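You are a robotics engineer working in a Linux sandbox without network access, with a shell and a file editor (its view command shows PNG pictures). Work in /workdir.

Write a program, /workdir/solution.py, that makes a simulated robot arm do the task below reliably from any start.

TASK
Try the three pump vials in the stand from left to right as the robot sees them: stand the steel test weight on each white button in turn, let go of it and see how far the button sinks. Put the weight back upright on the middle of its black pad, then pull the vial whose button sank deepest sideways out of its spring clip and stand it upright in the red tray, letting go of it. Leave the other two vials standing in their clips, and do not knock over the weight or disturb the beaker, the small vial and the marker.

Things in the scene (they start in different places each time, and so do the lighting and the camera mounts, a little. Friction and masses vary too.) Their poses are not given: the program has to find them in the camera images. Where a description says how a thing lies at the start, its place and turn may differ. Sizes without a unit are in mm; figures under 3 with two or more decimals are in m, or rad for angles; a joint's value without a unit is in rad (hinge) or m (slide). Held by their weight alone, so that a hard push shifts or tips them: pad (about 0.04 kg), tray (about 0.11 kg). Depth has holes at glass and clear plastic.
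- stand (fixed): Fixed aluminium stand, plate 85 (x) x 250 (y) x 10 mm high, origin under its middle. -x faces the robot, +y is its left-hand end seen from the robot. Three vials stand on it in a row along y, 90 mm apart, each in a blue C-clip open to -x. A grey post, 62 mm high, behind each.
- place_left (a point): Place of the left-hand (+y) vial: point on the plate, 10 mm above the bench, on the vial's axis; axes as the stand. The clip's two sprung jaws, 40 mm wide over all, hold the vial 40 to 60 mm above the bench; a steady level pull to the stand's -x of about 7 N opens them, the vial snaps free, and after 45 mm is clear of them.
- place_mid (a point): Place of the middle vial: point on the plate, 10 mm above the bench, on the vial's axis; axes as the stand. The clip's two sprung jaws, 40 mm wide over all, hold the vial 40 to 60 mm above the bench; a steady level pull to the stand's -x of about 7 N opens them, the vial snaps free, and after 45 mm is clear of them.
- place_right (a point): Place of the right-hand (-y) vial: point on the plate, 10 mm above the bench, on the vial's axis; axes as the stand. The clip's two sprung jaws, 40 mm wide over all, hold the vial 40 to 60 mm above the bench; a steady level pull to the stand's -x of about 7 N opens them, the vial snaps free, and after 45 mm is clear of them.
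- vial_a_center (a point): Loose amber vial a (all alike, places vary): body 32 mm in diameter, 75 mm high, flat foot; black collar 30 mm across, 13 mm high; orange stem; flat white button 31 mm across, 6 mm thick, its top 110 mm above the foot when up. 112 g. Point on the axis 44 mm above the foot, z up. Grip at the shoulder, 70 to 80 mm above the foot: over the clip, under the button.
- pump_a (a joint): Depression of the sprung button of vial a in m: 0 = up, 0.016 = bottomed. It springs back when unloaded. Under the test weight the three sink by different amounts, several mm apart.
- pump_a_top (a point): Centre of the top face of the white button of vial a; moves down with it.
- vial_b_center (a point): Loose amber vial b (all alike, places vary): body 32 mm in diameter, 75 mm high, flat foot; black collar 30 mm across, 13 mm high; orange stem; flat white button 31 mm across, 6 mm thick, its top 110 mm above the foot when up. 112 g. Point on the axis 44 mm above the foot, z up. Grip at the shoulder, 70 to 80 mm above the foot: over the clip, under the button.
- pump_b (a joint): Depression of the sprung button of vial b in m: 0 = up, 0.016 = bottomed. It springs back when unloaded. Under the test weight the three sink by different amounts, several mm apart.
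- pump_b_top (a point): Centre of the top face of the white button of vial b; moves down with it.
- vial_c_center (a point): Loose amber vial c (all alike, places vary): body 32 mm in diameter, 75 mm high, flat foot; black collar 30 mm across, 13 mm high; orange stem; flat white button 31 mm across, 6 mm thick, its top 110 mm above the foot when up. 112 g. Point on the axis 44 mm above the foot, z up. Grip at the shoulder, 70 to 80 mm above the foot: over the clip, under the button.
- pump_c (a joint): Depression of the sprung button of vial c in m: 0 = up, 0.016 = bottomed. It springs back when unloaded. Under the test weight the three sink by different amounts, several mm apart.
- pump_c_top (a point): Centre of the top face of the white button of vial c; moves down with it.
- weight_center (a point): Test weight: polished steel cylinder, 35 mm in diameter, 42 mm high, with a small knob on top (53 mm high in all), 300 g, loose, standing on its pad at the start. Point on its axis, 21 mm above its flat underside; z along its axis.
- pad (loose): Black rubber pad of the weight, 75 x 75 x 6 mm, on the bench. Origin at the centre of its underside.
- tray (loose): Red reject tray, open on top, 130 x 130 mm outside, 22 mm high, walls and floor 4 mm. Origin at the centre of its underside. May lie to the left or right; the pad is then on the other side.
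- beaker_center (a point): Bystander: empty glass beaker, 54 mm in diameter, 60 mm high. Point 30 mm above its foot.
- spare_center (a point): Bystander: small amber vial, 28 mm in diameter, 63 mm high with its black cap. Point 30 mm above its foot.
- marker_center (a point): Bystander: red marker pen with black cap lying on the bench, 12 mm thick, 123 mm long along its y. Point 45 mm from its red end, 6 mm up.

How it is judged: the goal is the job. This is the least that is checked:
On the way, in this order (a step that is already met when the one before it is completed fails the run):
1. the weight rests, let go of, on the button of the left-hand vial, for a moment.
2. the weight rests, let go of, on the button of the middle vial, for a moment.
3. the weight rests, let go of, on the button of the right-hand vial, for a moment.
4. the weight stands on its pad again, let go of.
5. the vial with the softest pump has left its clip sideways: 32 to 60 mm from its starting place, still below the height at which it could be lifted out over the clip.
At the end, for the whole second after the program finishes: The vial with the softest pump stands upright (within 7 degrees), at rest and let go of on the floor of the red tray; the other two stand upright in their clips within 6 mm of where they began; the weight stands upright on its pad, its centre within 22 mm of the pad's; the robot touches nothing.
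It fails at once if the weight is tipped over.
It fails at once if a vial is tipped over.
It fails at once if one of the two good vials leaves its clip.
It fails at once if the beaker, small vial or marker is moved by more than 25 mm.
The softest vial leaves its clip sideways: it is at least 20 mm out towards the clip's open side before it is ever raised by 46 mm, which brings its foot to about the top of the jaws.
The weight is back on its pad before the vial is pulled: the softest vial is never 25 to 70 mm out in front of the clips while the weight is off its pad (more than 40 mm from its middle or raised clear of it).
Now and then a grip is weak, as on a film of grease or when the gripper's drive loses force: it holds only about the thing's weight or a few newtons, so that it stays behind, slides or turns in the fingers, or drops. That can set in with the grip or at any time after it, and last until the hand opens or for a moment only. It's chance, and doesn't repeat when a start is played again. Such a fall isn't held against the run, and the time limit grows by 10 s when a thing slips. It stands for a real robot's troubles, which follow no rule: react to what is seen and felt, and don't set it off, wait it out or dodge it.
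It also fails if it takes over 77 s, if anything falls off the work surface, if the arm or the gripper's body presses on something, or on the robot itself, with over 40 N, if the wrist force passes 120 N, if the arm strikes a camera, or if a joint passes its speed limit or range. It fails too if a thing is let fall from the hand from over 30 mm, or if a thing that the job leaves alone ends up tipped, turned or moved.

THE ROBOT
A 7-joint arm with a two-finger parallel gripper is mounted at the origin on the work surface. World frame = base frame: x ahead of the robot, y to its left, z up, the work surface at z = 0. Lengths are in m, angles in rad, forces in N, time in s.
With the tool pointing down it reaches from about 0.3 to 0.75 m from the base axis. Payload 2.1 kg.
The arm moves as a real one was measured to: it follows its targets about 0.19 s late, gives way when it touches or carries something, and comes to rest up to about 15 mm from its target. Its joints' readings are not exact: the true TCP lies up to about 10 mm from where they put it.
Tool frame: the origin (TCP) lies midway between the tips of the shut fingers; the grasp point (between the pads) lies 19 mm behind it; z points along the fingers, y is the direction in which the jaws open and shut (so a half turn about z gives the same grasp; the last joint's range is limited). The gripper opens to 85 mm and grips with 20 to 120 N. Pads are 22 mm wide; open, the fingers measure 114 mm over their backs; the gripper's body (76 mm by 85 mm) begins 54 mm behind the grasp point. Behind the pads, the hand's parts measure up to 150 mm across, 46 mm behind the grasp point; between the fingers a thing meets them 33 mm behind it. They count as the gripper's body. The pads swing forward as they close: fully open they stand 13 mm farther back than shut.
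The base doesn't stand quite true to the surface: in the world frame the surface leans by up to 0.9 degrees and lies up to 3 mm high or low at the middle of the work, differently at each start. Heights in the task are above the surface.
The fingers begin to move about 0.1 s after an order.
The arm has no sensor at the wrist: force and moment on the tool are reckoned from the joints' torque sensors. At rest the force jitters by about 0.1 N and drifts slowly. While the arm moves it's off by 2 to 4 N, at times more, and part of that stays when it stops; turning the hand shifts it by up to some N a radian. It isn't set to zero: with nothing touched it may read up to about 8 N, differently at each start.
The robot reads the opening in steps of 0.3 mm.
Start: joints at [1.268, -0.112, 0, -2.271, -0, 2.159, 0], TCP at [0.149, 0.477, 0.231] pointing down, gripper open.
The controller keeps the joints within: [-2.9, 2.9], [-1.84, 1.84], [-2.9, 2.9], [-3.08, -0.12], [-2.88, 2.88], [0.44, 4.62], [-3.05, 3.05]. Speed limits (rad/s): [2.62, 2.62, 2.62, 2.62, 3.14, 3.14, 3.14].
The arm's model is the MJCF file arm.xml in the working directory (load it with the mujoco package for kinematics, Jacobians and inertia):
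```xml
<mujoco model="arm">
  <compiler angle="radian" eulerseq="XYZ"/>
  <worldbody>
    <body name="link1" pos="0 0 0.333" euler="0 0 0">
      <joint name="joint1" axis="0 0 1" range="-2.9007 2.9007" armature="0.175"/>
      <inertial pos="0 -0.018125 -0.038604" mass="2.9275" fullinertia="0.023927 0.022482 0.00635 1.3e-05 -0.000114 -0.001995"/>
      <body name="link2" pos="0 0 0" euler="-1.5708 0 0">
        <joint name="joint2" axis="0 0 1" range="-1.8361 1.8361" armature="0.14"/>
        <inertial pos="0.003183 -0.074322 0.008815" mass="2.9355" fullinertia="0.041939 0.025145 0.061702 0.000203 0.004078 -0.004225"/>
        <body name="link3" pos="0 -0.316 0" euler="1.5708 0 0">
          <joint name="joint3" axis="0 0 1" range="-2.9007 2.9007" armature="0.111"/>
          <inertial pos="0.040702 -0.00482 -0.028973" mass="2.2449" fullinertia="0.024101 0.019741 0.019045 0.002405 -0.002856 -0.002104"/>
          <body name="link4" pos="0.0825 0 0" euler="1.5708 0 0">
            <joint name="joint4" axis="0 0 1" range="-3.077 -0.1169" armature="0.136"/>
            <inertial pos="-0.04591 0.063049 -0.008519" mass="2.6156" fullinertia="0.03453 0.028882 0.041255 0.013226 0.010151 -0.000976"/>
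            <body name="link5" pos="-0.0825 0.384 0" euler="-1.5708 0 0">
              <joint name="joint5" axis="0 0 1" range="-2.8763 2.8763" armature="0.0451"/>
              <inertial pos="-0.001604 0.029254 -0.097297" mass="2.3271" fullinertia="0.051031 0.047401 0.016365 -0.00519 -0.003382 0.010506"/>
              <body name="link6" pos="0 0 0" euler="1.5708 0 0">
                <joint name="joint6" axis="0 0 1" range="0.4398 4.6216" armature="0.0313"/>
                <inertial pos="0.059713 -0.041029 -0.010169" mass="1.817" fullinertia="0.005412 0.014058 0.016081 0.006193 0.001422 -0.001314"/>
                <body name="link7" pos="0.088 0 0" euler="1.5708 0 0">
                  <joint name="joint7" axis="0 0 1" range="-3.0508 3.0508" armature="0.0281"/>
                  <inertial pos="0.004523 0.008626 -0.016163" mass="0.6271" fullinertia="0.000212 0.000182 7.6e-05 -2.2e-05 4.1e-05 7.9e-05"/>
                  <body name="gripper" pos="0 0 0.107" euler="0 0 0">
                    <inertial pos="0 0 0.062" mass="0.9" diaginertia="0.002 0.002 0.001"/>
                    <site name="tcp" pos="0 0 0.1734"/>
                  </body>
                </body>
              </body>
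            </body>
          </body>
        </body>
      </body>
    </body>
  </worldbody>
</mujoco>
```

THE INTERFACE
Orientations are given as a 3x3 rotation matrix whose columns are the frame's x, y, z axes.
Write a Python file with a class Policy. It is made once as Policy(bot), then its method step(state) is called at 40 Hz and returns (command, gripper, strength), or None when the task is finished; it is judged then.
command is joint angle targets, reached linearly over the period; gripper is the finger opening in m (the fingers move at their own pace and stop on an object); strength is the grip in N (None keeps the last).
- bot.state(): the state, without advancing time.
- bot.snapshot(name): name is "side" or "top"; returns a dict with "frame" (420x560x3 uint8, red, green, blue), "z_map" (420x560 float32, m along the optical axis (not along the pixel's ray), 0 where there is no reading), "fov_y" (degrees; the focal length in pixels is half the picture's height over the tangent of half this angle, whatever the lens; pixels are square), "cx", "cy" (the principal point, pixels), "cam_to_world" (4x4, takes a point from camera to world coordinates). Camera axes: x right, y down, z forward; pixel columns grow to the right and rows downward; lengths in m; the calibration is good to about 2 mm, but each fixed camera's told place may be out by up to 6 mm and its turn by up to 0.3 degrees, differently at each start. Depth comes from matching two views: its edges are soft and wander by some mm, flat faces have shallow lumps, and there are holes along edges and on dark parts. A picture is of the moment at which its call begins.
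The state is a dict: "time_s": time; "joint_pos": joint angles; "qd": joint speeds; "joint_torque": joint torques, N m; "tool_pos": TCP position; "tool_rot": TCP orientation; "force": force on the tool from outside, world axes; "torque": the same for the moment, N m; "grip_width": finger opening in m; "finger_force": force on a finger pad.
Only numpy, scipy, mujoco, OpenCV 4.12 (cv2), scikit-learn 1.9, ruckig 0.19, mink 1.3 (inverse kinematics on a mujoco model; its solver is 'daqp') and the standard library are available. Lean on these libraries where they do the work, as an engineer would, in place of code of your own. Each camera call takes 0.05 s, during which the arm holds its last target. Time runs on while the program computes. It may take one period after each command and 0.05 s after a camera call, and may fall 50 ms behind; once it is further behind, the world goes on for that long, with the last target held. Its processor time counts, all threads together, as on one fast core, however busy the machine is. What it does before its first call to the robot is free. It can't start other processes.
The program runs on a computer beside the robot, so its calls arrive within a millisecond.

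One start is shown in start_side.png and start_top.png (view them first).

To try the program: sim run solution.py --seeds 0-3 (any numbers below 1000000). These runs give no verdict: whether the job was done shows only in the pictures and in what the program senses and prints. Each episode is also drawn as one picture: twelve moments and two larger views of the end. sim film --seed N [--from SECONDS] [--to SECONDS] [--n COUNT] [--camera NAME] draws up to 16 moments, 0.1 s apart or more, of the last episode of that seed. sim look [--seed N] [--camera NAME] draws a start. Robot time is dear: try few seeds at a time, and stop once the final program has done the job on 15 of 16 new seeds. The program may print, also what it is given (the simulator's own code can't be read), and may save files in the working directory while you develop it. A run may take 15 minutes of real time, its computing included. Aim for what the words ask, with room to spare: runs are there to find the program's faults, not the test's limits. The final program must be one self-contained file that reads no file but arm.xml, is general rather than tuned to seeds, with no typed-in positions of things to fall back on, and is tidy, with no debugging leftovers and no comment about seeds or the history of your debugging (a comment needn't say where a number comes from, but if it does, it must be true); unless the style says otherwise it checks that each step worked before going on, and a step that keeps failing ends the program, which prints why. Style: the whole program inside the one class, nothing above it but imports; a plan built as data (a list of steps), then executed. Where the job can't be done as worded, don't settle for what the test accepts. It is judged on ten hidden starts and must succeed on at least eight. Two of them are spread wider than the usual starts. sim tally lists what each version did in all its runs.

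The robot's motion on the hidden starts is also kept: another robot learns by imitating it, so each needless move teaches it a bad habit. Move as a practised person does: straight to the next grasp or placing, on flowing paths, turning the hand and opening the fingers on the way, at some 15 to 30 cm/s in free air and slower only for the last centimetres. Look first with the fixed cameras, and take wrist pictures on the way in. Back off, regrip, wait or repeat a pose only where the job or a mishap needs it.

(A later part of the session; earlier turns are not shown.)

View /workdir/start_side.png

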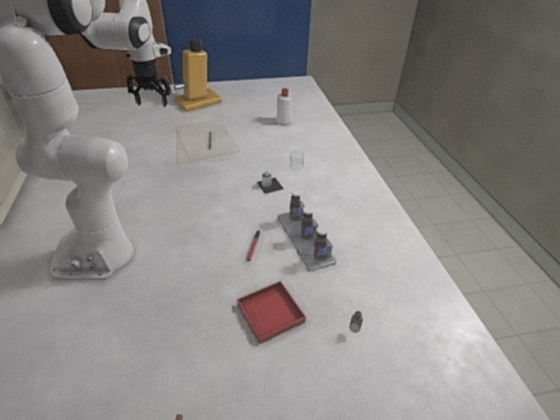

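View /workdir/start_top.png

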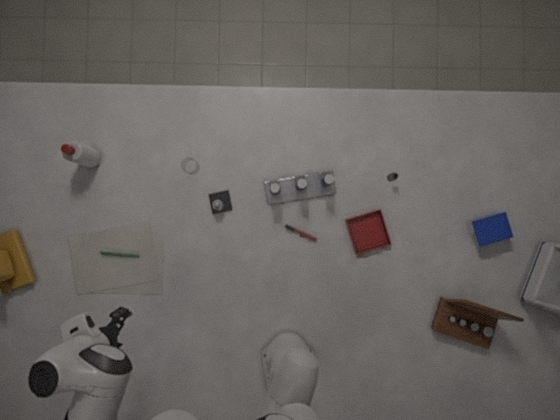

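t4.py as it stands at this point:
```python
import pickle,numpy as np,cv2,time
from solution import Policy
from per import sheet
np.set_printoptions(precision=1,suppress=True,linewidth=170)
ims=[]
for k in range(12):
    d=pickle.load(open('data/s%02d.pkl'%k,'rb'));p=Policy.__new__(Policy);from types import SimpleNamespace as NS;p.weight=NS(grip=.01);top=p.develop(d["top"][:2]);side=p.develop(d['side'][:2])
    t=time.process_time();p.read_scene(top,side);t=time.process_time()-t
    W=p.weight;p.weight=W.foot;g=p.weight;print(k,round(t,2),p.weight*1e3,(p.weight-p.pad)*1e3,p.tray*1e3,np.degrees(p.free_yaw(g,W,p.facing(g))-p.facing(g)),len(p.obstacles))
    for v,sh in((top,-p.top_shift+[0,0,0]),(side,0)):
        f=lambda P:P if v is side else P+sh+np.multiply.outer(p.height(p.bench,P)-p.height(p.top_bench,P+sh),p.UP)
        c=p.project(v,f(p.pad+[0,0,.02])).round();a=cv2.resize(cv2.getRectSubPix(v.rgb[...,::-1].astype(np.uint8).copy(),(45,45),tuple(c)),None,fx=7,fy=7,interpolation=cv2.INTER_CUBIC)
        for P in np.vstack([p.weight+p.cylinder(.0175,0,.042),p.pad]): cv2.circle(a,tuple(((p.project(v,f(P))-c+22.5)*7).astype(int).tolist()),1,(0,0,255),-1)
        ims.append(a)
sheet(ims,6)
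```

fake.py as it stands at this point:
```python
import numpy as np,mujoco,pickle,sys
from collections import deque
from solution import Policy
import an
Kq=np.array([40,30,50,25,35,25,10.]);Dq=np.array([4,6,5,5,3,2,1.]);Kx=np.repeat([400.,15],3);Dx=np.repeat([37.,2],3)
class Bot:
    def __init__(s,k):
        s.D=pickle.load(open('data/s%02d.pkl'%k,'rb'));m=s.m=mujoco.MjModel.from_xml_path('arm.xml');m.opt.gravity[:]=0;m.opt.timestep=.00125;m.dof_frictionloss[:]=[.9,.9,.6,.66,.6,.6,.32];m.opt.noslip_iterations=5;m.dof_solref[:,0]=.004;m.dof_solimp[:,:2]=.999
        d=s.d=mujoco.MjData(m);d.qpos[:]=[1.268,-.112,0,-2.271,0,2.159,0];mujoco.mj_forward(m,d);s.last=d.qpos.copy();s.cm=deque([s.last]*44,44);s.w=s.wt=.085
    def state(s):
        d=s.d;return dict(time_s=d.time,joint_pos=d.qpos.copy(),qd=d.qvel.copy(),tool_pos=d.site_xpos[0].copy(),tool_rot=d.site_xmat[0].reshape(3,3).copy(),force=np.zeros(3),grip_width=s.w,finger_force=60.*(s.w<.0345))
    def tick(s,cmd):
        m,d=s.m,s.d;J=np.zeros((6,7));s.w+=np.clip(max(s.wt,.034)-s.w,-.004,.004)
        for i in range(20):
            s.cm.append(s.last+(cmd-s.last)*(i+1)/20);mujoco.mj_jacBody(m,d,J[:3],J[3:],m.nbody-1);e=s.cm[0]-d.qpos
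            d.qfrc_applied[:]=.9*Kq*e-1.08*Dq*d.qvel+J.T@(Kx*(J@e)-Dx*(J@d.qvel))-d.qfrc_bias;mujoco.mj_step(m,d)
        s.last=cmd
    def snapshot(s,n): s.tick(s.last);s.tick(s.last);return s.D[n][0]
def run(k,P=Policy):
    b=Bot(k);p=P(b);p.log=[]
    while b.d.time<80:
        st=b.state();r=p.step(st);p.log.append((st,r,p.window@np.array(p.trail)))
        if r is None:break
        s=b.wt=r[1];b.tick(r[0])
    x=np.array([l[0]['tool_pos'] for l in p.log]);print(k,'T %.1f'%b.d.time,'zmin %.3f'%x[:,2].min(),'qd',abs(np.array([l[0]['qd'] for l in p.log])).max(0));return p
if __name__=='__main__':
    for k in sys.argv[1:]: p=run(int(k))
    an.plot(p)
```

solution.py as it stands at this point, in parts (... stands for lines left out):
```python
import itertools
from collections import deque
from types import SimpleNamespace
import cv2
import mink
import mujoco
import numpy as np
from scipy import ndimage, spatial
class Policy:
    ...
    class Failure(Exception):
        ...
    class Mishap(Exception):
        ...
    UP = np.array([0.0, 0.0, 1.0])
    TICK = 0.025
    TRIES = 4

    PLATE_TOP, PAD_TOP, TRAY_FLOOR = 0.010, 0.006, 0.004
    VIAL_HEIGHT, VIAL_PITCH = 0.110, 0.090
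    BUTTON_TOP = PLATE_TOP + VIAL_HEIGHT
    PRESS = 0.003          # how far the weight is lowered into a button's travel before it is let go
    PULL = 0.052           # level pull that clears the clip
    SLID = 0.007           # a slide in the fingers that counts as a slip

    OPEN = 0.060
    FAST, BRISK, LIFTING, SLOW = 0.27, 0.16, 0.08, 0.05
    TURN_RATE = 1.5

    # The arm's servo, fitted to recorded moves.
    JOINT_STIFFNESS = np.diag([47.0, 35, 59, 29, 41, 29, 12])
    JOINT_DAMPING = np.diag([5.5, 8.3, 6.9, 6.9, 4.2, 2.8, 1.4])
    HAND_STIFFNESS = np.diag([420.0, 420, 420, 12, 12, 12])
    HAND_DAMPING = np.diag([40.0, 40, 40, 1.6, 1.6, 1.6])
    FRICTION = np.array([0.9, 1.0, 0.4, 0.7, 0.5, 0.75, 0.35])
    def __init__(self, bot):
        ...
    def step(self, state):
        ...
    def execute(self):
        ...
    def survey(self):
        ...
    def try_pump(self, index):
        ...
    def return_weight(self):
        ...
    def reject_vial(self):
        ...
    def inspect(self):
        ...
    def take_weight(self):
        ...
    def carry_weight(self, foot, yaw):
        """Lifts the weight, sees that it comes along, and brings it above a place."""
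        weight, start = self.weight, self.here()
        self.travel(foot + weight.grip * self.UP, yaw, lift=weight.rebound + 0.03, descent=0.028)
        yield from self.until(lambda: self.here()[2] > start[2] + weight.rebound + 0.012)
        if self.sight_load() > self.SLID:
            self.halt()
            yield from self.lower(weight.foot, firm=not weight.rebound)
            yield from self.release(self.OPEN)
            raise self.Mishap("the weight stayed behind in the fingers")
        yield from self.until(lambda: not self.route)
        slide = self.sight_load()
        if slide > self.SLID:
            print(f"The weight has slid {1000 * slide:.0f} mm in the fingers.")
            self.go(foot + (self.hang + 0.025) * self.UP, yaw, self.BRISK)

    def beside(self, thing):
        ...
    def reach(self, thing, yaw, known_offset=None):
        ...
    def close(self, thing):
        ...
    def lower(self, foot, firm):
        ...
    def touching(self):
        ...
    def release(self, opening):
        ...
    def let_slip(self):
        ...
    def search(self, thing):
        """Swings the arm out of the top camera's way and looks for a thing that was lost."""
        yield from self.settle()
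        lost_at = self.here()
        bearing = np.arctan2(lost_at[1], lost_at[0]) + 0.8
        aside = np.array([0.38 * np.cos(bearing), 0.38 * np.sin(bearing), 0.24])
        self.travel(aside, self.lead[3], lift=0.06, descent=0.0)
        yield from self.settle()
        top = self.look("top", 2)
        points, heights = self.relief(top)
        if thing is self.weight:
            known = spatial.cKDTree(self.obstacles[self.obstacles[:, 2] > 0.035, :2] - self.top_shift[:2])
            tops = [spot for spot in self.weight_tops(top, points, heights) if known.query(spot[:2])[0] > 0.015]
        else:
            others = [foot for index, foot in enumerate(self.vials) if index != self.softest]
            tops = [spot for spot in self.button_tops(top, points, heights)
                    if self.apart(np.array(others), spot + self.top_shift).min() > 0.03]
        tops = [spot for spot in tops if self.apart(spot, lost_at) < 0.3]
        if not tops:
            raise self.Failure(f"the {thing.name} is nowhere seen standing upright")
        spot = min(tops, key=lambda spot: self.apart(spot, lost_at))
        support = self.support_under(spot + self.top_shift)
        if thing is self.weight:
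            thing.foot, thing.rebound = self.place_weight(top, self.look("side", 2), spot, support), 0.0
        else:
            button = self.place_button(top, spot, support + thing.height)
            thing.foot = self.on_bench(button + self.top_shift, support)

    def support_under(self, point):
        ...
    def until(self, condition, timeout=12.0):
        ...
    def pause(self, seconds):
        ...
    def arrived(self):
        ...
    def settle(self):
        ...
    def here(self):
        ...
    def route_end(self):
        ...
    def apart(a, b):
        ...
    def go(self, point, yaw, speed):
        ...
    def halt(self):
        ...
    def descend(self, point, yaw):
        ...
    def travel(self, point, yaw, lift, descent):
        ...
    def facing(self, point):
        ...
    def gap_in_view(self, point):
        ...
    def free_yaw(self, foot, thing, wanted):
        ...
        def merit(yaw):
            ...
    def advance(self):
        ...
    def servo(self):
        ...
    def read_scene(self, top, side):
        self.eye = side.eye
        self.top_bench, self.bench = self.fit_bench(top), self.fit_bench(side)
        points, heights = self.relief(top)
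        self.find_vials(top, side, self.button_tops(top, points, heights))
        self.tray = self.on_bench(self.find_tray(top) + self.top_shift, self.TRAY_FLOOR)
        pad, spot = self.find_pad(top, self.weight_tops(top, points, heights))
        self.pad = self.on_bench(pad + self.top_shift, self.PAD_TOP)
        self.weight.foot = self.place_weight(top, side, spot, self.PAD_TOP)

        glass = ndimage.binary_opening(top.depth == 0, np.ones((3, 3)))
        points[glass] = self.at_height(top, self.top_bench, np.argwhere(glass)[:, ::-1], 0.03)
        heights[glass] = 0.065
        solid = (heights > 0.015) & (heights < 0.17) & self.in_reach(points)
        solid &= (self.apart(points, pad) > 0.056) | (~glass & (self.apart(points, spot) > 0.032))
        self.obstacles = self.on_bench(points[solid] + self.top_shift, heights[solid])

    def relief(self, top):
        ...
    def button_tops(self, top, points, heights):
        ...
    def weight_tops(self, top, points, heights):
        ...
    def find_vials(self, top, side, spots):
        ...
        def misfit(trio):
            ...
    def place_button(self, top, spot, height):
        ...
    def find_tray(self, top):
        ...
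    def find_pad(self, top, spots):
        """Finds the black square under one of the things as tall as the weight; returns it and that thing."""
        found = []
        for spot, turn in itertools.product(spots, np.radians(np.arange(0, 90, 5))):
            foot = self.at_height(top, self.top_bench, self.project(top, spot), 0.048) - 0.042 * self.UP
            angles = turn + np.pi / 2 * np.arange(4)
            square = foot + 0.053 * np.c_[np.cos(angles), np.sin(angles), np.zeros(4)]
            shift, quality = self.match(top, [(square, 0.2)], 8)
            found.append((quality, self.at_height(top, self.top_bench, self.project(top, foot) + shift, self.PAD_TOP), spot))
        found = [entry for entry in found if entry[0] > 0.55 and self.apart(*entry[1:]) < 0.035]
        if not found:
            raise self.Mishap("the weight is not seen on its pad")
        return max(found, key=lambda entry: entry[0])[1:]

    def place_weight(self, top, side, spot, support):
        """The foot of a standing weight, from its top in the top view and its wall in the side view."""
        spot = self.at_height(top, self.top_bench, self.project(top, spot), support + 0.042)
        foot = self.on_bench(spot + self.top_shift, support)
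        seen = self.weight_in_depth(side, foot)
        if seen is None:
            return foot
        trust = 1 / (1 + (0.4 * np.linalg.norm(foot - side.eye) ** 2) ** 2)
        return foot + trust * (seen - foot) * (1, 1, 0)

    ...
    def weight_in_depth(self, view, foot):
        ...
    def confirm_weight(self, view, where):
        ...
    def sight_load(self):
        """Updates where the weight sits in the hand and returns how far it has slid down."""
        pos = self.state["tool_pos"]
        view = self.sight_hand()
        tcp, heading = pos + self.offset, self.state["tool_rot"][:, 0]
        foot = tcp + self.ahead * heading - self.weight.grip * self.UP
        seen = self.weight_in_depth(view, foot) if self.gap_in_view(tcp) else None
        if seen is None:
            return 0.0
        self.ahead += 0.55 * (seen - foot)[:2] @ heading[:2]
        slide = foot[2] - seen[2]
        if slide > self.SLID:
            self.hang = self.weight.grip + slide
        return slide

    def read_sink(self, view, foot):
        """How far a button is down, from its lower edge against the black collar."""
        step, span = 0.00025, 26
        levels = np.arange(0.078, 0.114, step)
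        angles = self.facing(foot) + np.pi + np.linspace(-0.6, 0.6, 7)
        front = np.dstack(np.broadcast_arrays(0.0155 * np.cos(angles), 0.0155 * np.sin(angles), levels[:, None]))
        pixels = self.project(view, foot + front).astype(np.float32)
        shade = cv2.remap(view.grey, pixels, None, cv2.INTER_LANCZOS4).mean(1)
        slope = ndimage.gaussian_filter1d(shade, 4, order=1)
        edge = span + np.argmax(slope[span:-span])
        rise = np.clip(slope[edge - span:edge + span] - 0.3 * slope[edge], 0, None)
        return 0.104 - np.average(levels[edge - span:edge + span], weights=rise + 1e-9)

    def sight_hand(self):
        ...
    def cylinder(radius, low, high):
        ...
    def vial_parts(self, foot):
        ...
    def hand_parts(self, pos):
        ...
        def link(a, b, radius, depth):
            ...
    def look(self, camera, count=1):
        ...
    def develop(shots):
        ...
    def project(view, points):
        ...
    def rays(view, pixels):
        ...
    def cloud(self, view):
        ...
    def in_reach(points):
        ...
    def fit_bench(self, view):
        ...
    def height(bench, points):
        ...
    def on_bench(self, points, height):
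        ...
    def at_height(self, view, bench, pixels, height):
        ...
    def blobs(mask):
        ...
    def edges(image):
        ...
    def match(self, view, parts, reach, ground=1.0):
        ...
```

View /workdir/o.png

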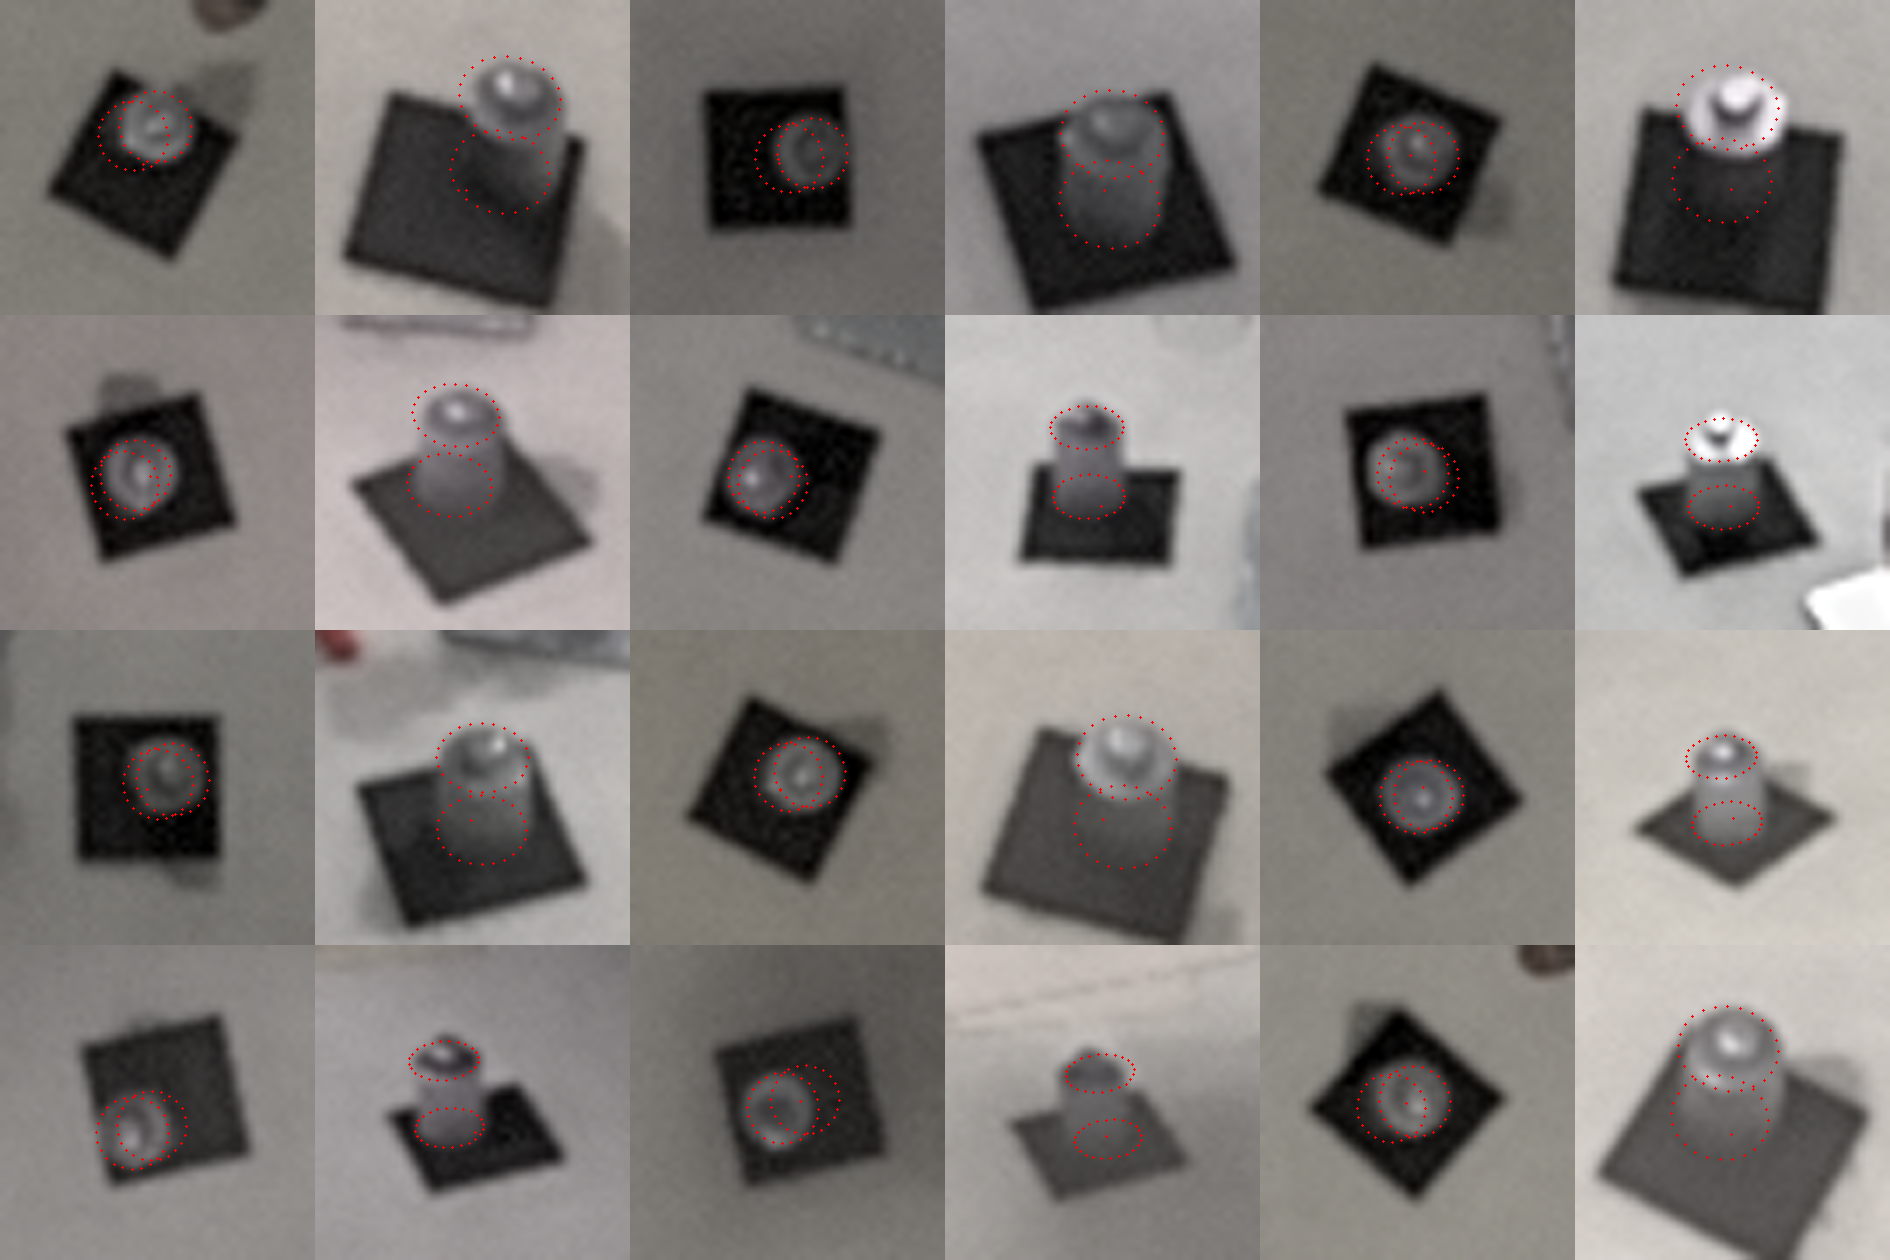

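```bash
cd /workdir; python - <<'E'
s=open('solution.py').read()
def R(a,b):
    global s
    assert s.count(a)==1,(s.count(a),a); s=s.replace(a,b)
R('''        pad, spot = self.find_pad(top, self.weight_tops(top, points, heights))
        self.pad = self.on_bench(pad + self.top_shift, self.PAD_TOP)
        self.weight.foot = self.place_weight(top, side, spot, self.PAD_TOP)
''','''        corners, spot = self.find_pad(top, self.weight_tops(top, points, heights))
        pad, shift = corners.mean(0), self.shift_at_pad(side, corners, spot)
        self.pad = self.on_bench(pad + shift, self.PAD_TOP)
        self.weight.foot = self.place_weight(top, side, spot, self.PAD_TOP, shift)
''')
R("(self.apart(points, pad) > 0.056) | (~glass & (self.apart(points, spot) > 0.032))","np.where(glass, self.apart(points, pad) > 0.068, self.apart(points, spot) > 0.036)")
R('''            square = foot + 0.053 * np.c_[np.cos(angles), np.sin(angles), np.zeros(4)]
            shift, quality = self.match(top, [(square, 0.2)], 8)
            found.append((quality, self.at_height(top, self.top_bench, self.project(top, foot) + shift, self.PAD_TOP), spot))
        found = [entry for entry in found if entry[0] > 0.55 and self.apart(*entry[1:]) < 0.035]
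        if not found:
            raise self.Mishap("the weight is not seen on its pad")
        return max(found, key=lambda entry: entry[0])[1:]

    def place_weight(self, top, side, spot, support):''','''            square = 0.053 * np.c_[np.cos(angles), np.sin(angles), np.zeros(4)]
            shift, quality = self.match(top, [(foot + square, 0.2)], 8)
            middle = self.at_height(top, self.top_bench, self.project(top, foot) + shift, self.PAD_TOP)
            if quality > 0.55 and self.apart(middle, spot) < 0.035:
                found.append((quality, middle + square, spot))
        if not found:
            raise self.Mishap("the weight is not seen on its pad")
        return max(found, key=lambda entry: entry[0])[1:]

    def shift_at_pad(self, side, corners, spot):
        """The shift between the two cameras' worlds at the pad, or that at the stand if the pad is hidden."""
        slab = np.vstack([self.on_bench(corners + self.top_shift, height) for height in (0.0, self.PAD_TOP)])
        weight = self.on_bench(spot + self.top_shift, self.PAD_TOP) + self.cylinder(0.024, 0, 0.06)
        shift, quality = self.match(side, [(slab, 0.2), (weight, None)], 4)
        if quality < 0.7:
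            return self.top_shift
        seen = self.at_height(side, self.bench, self.project(side, slab.mean(0)) + shift, self.PAD_TOP / 2)
        return (seen - corners.mean(0)) * (1, 1, 0)

    def place_weight(self, top, side, spot, support, shift):''')
R("returns it and that thing","returns its corners and that thing")
R("foot = self.on_bench(spot + self.top_shift, support)\n        seen","foot = self.on_bench(spot + shift, support)\n        seen")
R("(1 + (0.4 * np.linalg.norm(foot - side.eye) ** 2) ** 2)","(1 + (0.6 * np.linalg.norm(foot - side.eye) ** 2) ** 2)")
R('''            thing.foot, thing.rebound = self.place_weight(top, self.look("side", 2), spot, support), 0.0
''','''            thing.foot = self.place_weight(top, self.look("side", 2), spot, support, self.top_shift)
            thing.rebound = 0.0
''')
R('''        weight, start = self.weight, self.here()
        self.travel(foot + weight.grip * self.UP, yaw, lift=weight.rebound + 0.03, descent=0.028)
        yield from self.until(lambda: self.here()[2] > start[2] + weight.rebound + 0.012)
        if self.sight_load() > self.SLID:
            self.halt()
''','''        weight, start = self.weight, self.state["tool_pos"]
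        gripped = self.weight_shades(self.look("side"), weight.foot)
        self.travel(foot + weight.grip * self.UP, yaw, lift=weight.rebound + 0.028, descent=0.028)
        yield from self.until(lambda: self.state["tool_pos"][2] > start[2] + weight.rebound + 0.008)
        moved = self.state["tool_pos"] - start
        view, _ = self.sight_load()
        slides = np.arange(-0.002, moved[2] + 0.003, 0.001)
        slide = min(slides, key=lambda down: np.std(
            self.weight_shades(view, weight.foot + moved - down * self.UP) - gripped))
        if slide > 0.004:
            self.hang = weight.grip + slide
            self.halt()
''')
R('''        slide = self.sight_load()
        if slide > self.SLID:
            print(f"The weight has slid {1000 * slide:.0f} mm in the fingers.")
''','''        _, slide = self.sight_load()
        if slide > 0.009:
            print(f"The weight has slid {1000 * slide:.0f} mm in the fingers.")
            self.hang = weight.grip + slide
''')
R('''        """Updates where the weight sits in the hand and returns how far it has slid down."""''','''        """Updates `offset` and `ahead`; returns the view and roughly how far the weight has slid down."""''')
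R('''            return 0.0
        self.ahead += 0.55 * (seen - foot)[:2] @ heading[:2]
        slide = foot[2] - seen[2]
        if slide > self.SLID:
            self.hang = self.weight.grip + slide
        return slide
''','''            return view, 0.0
        self.ahead += 0.45 * (seen - foot)[:2] @ heading[:2]
        return view, foot[2] - seen[2]

    def shades_on(self, view, foot, radii, levels):
        """The picture's shades on half-way arcs of a round thing that face the camera, a row for each arc."""
        angles = self.facing(foot) + np.pi + np.linspace(-0.6, 0.6, 7)
        arcs = np.dstack(np.broadcast_arrays(
            np.outer(radii, np.cos(angles)), np.outer(radii, np.sin(angles)), levels[:, None]))
        return cv2.remap(view.grey, self.project(view, foot + arcs).astype(np.float32), None, cv2.INTER_LANCZOS4)

    def weight_shades(self, view, foot):
        """The look of the weight's upper wall, rim and knob, by which it is followed from picture to picture."""
        way = np.linspace(0, 1, 24)
        return self.shades_on(view, foot, np.interp(way, [0.5, 1], [0.0175, 0.004]),
                              np.interp(way, [0, 0.5, 0.8, 1], [0.018, 0.042, 0.042, 0.053]))
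''')
R("half-way arcs","arcs")
R('''        angles = self.facing(foot) + np.pi + np.linspace(-0.6, 0.6, 7)
        front = np.dstack(np.broadcast_arrays(0.0155 * np.cos(angles), 0.0155 * np.sin(angles), levels[:, None]))
        pixels = self.project(view, foot + front).astype(np.float32)
        shade = cv2.remap(view.grey, pixels, None, cv2.INTER_LANCZOS4).mean(1)
''','''        shade = self.shades_on(view, foot, 0.0155, levels).mean(1)
''')
R("    SLID = 0.007           # a slide in the fingers that counts as a slip\n","")
open('solution.py','w').write(s)
E
python t4.py
python - <<'E'
s=open('/workdir/fake.py').read()
s=s.replace(".9*Kq*e-1.08*Dq*d.qvel","1.18*Kq*e-1.39*Dq*d.qvel+np.array([0,-.08,0,-.53,0,-.23,.07])").replace("[.9,.9,.6,.66,.6,.6,.32]","[1,1.1,.4,.74,.5,.82,.37]").replace("[s.last]*44,44","[s.last]*52,52").replace("[400.,15]","[420.,12]").replace("[37.,2]","[40.,1.6]")
s=s.replace("def run(k,P=Policy):","""class P(Policy):
    def confirm_weight(s,*a): pass
    def read_sink(s,v,f): return .004+.02*abs(f[1])
    def weight_shades(s,v,f): return np.array([0,0.]) if not hasattr(s,'n') else 0
    def touching(s): return s.route and s.route[-1][1]==.03 and len(s.route)==1 and s.here()[2]<s.route[-1][0][2]+.02
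def run(k,P=P):""").replace("60.*(s.w<.0345)","100.*(s.w<.0345)")
open('/workdir/fake.py','w').write(s)
E
cd /workdir; python fake.py 0 4 2
```

View /workdir/o2.png

```text
0 0.13 [ 562.5 -317.2    7. ] [14.2  4.9 -0. ] [390.9 279.3  12.2] 29.999999999999993 960
1 0.12 [ 512.4 -326.7    2. ] [ 0.8 -3.8 -0. ] [510.6 319.5  -1.3] 0.0 924
2 0.11 [ 469.9 -288.3   -5.8] [-0.5  9.8 -0. ] [421.6 305.8  -9. ] 0.0 818
3 0.12 [ 588.7 -139.2    8.3] [-4.9 12.2  0.1] [453.2 194.6   7.9] 0.0 932
4 0.11 [544.6 152.4  13.7] [-4.1  8.7  0.1] [ 379.7 -214.7    6.1] 0.0 858
5 0.12 [496.7 199.    9.6] [-2.9  2.7  0. ] [ 445.5 -185.     2.8] 0.0 882
6 0.11 [ 483.  -195.3    1.8] [ 3.7 -2.1  0. ] [437.  235.1   4.9] 0.0 858
7 0.11 [ 502.3 -286.4    2.3] [ 7.1 -1.  -0.1] [541.7 298.2  -0.8] 0.0 919
8 0.11 [421.7 217.2   7. ] [-3.5 -3.6  0. ] [ 499.9 -224.3    6.2] 0.0 868
9 0.11 [375.5 289.1   9.6] [-12.9   5.    0.1] [ 571.3 -283.7    4.9] 0.0 882
10 0.11 [335.1 336.4  14.2] [ 0.8 -2.3 -0. ] [ 528.2 -296.9    3.9] 0.0 863
11 0.11 [ 526.8 -321.8   10.3] [-1.9  8.8 -0. ] [353.6 304.3   5.1] 0.0 804
Button 1 sank 6.6 mm.
Button 2 sank 5.0 mm.
Button 3 sank 4.5 mm.
Stopped, could not check the result: no vial is seen standing in the tray
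0 T 27.1 zmin 0.013 qd [0.7 0.6 0.1 0.8 0.  0.4 1. ]
Button 1 sank 5.9 mm.
Button 2 sank 4.2 mm.
Button 3 sank 5.5 mm.
Stopped, could not check the result: no vial is seen standing in the tray
4 T 25.7 zmin 0.019 qd [0.6 0.5 0.  0.8 0.  0.6 1.4]
Button 1 sank 7.2 mm.
Button 2 sank 5.4 mm.
Button 3 sank 4.4 mm.
Stopped, could not check the result: no vial is seen standing in the tray
2 T 26.7 zmin -0.000 qd [0.8 0.6 0.1 0.7 0.  0.4 1.2]
```

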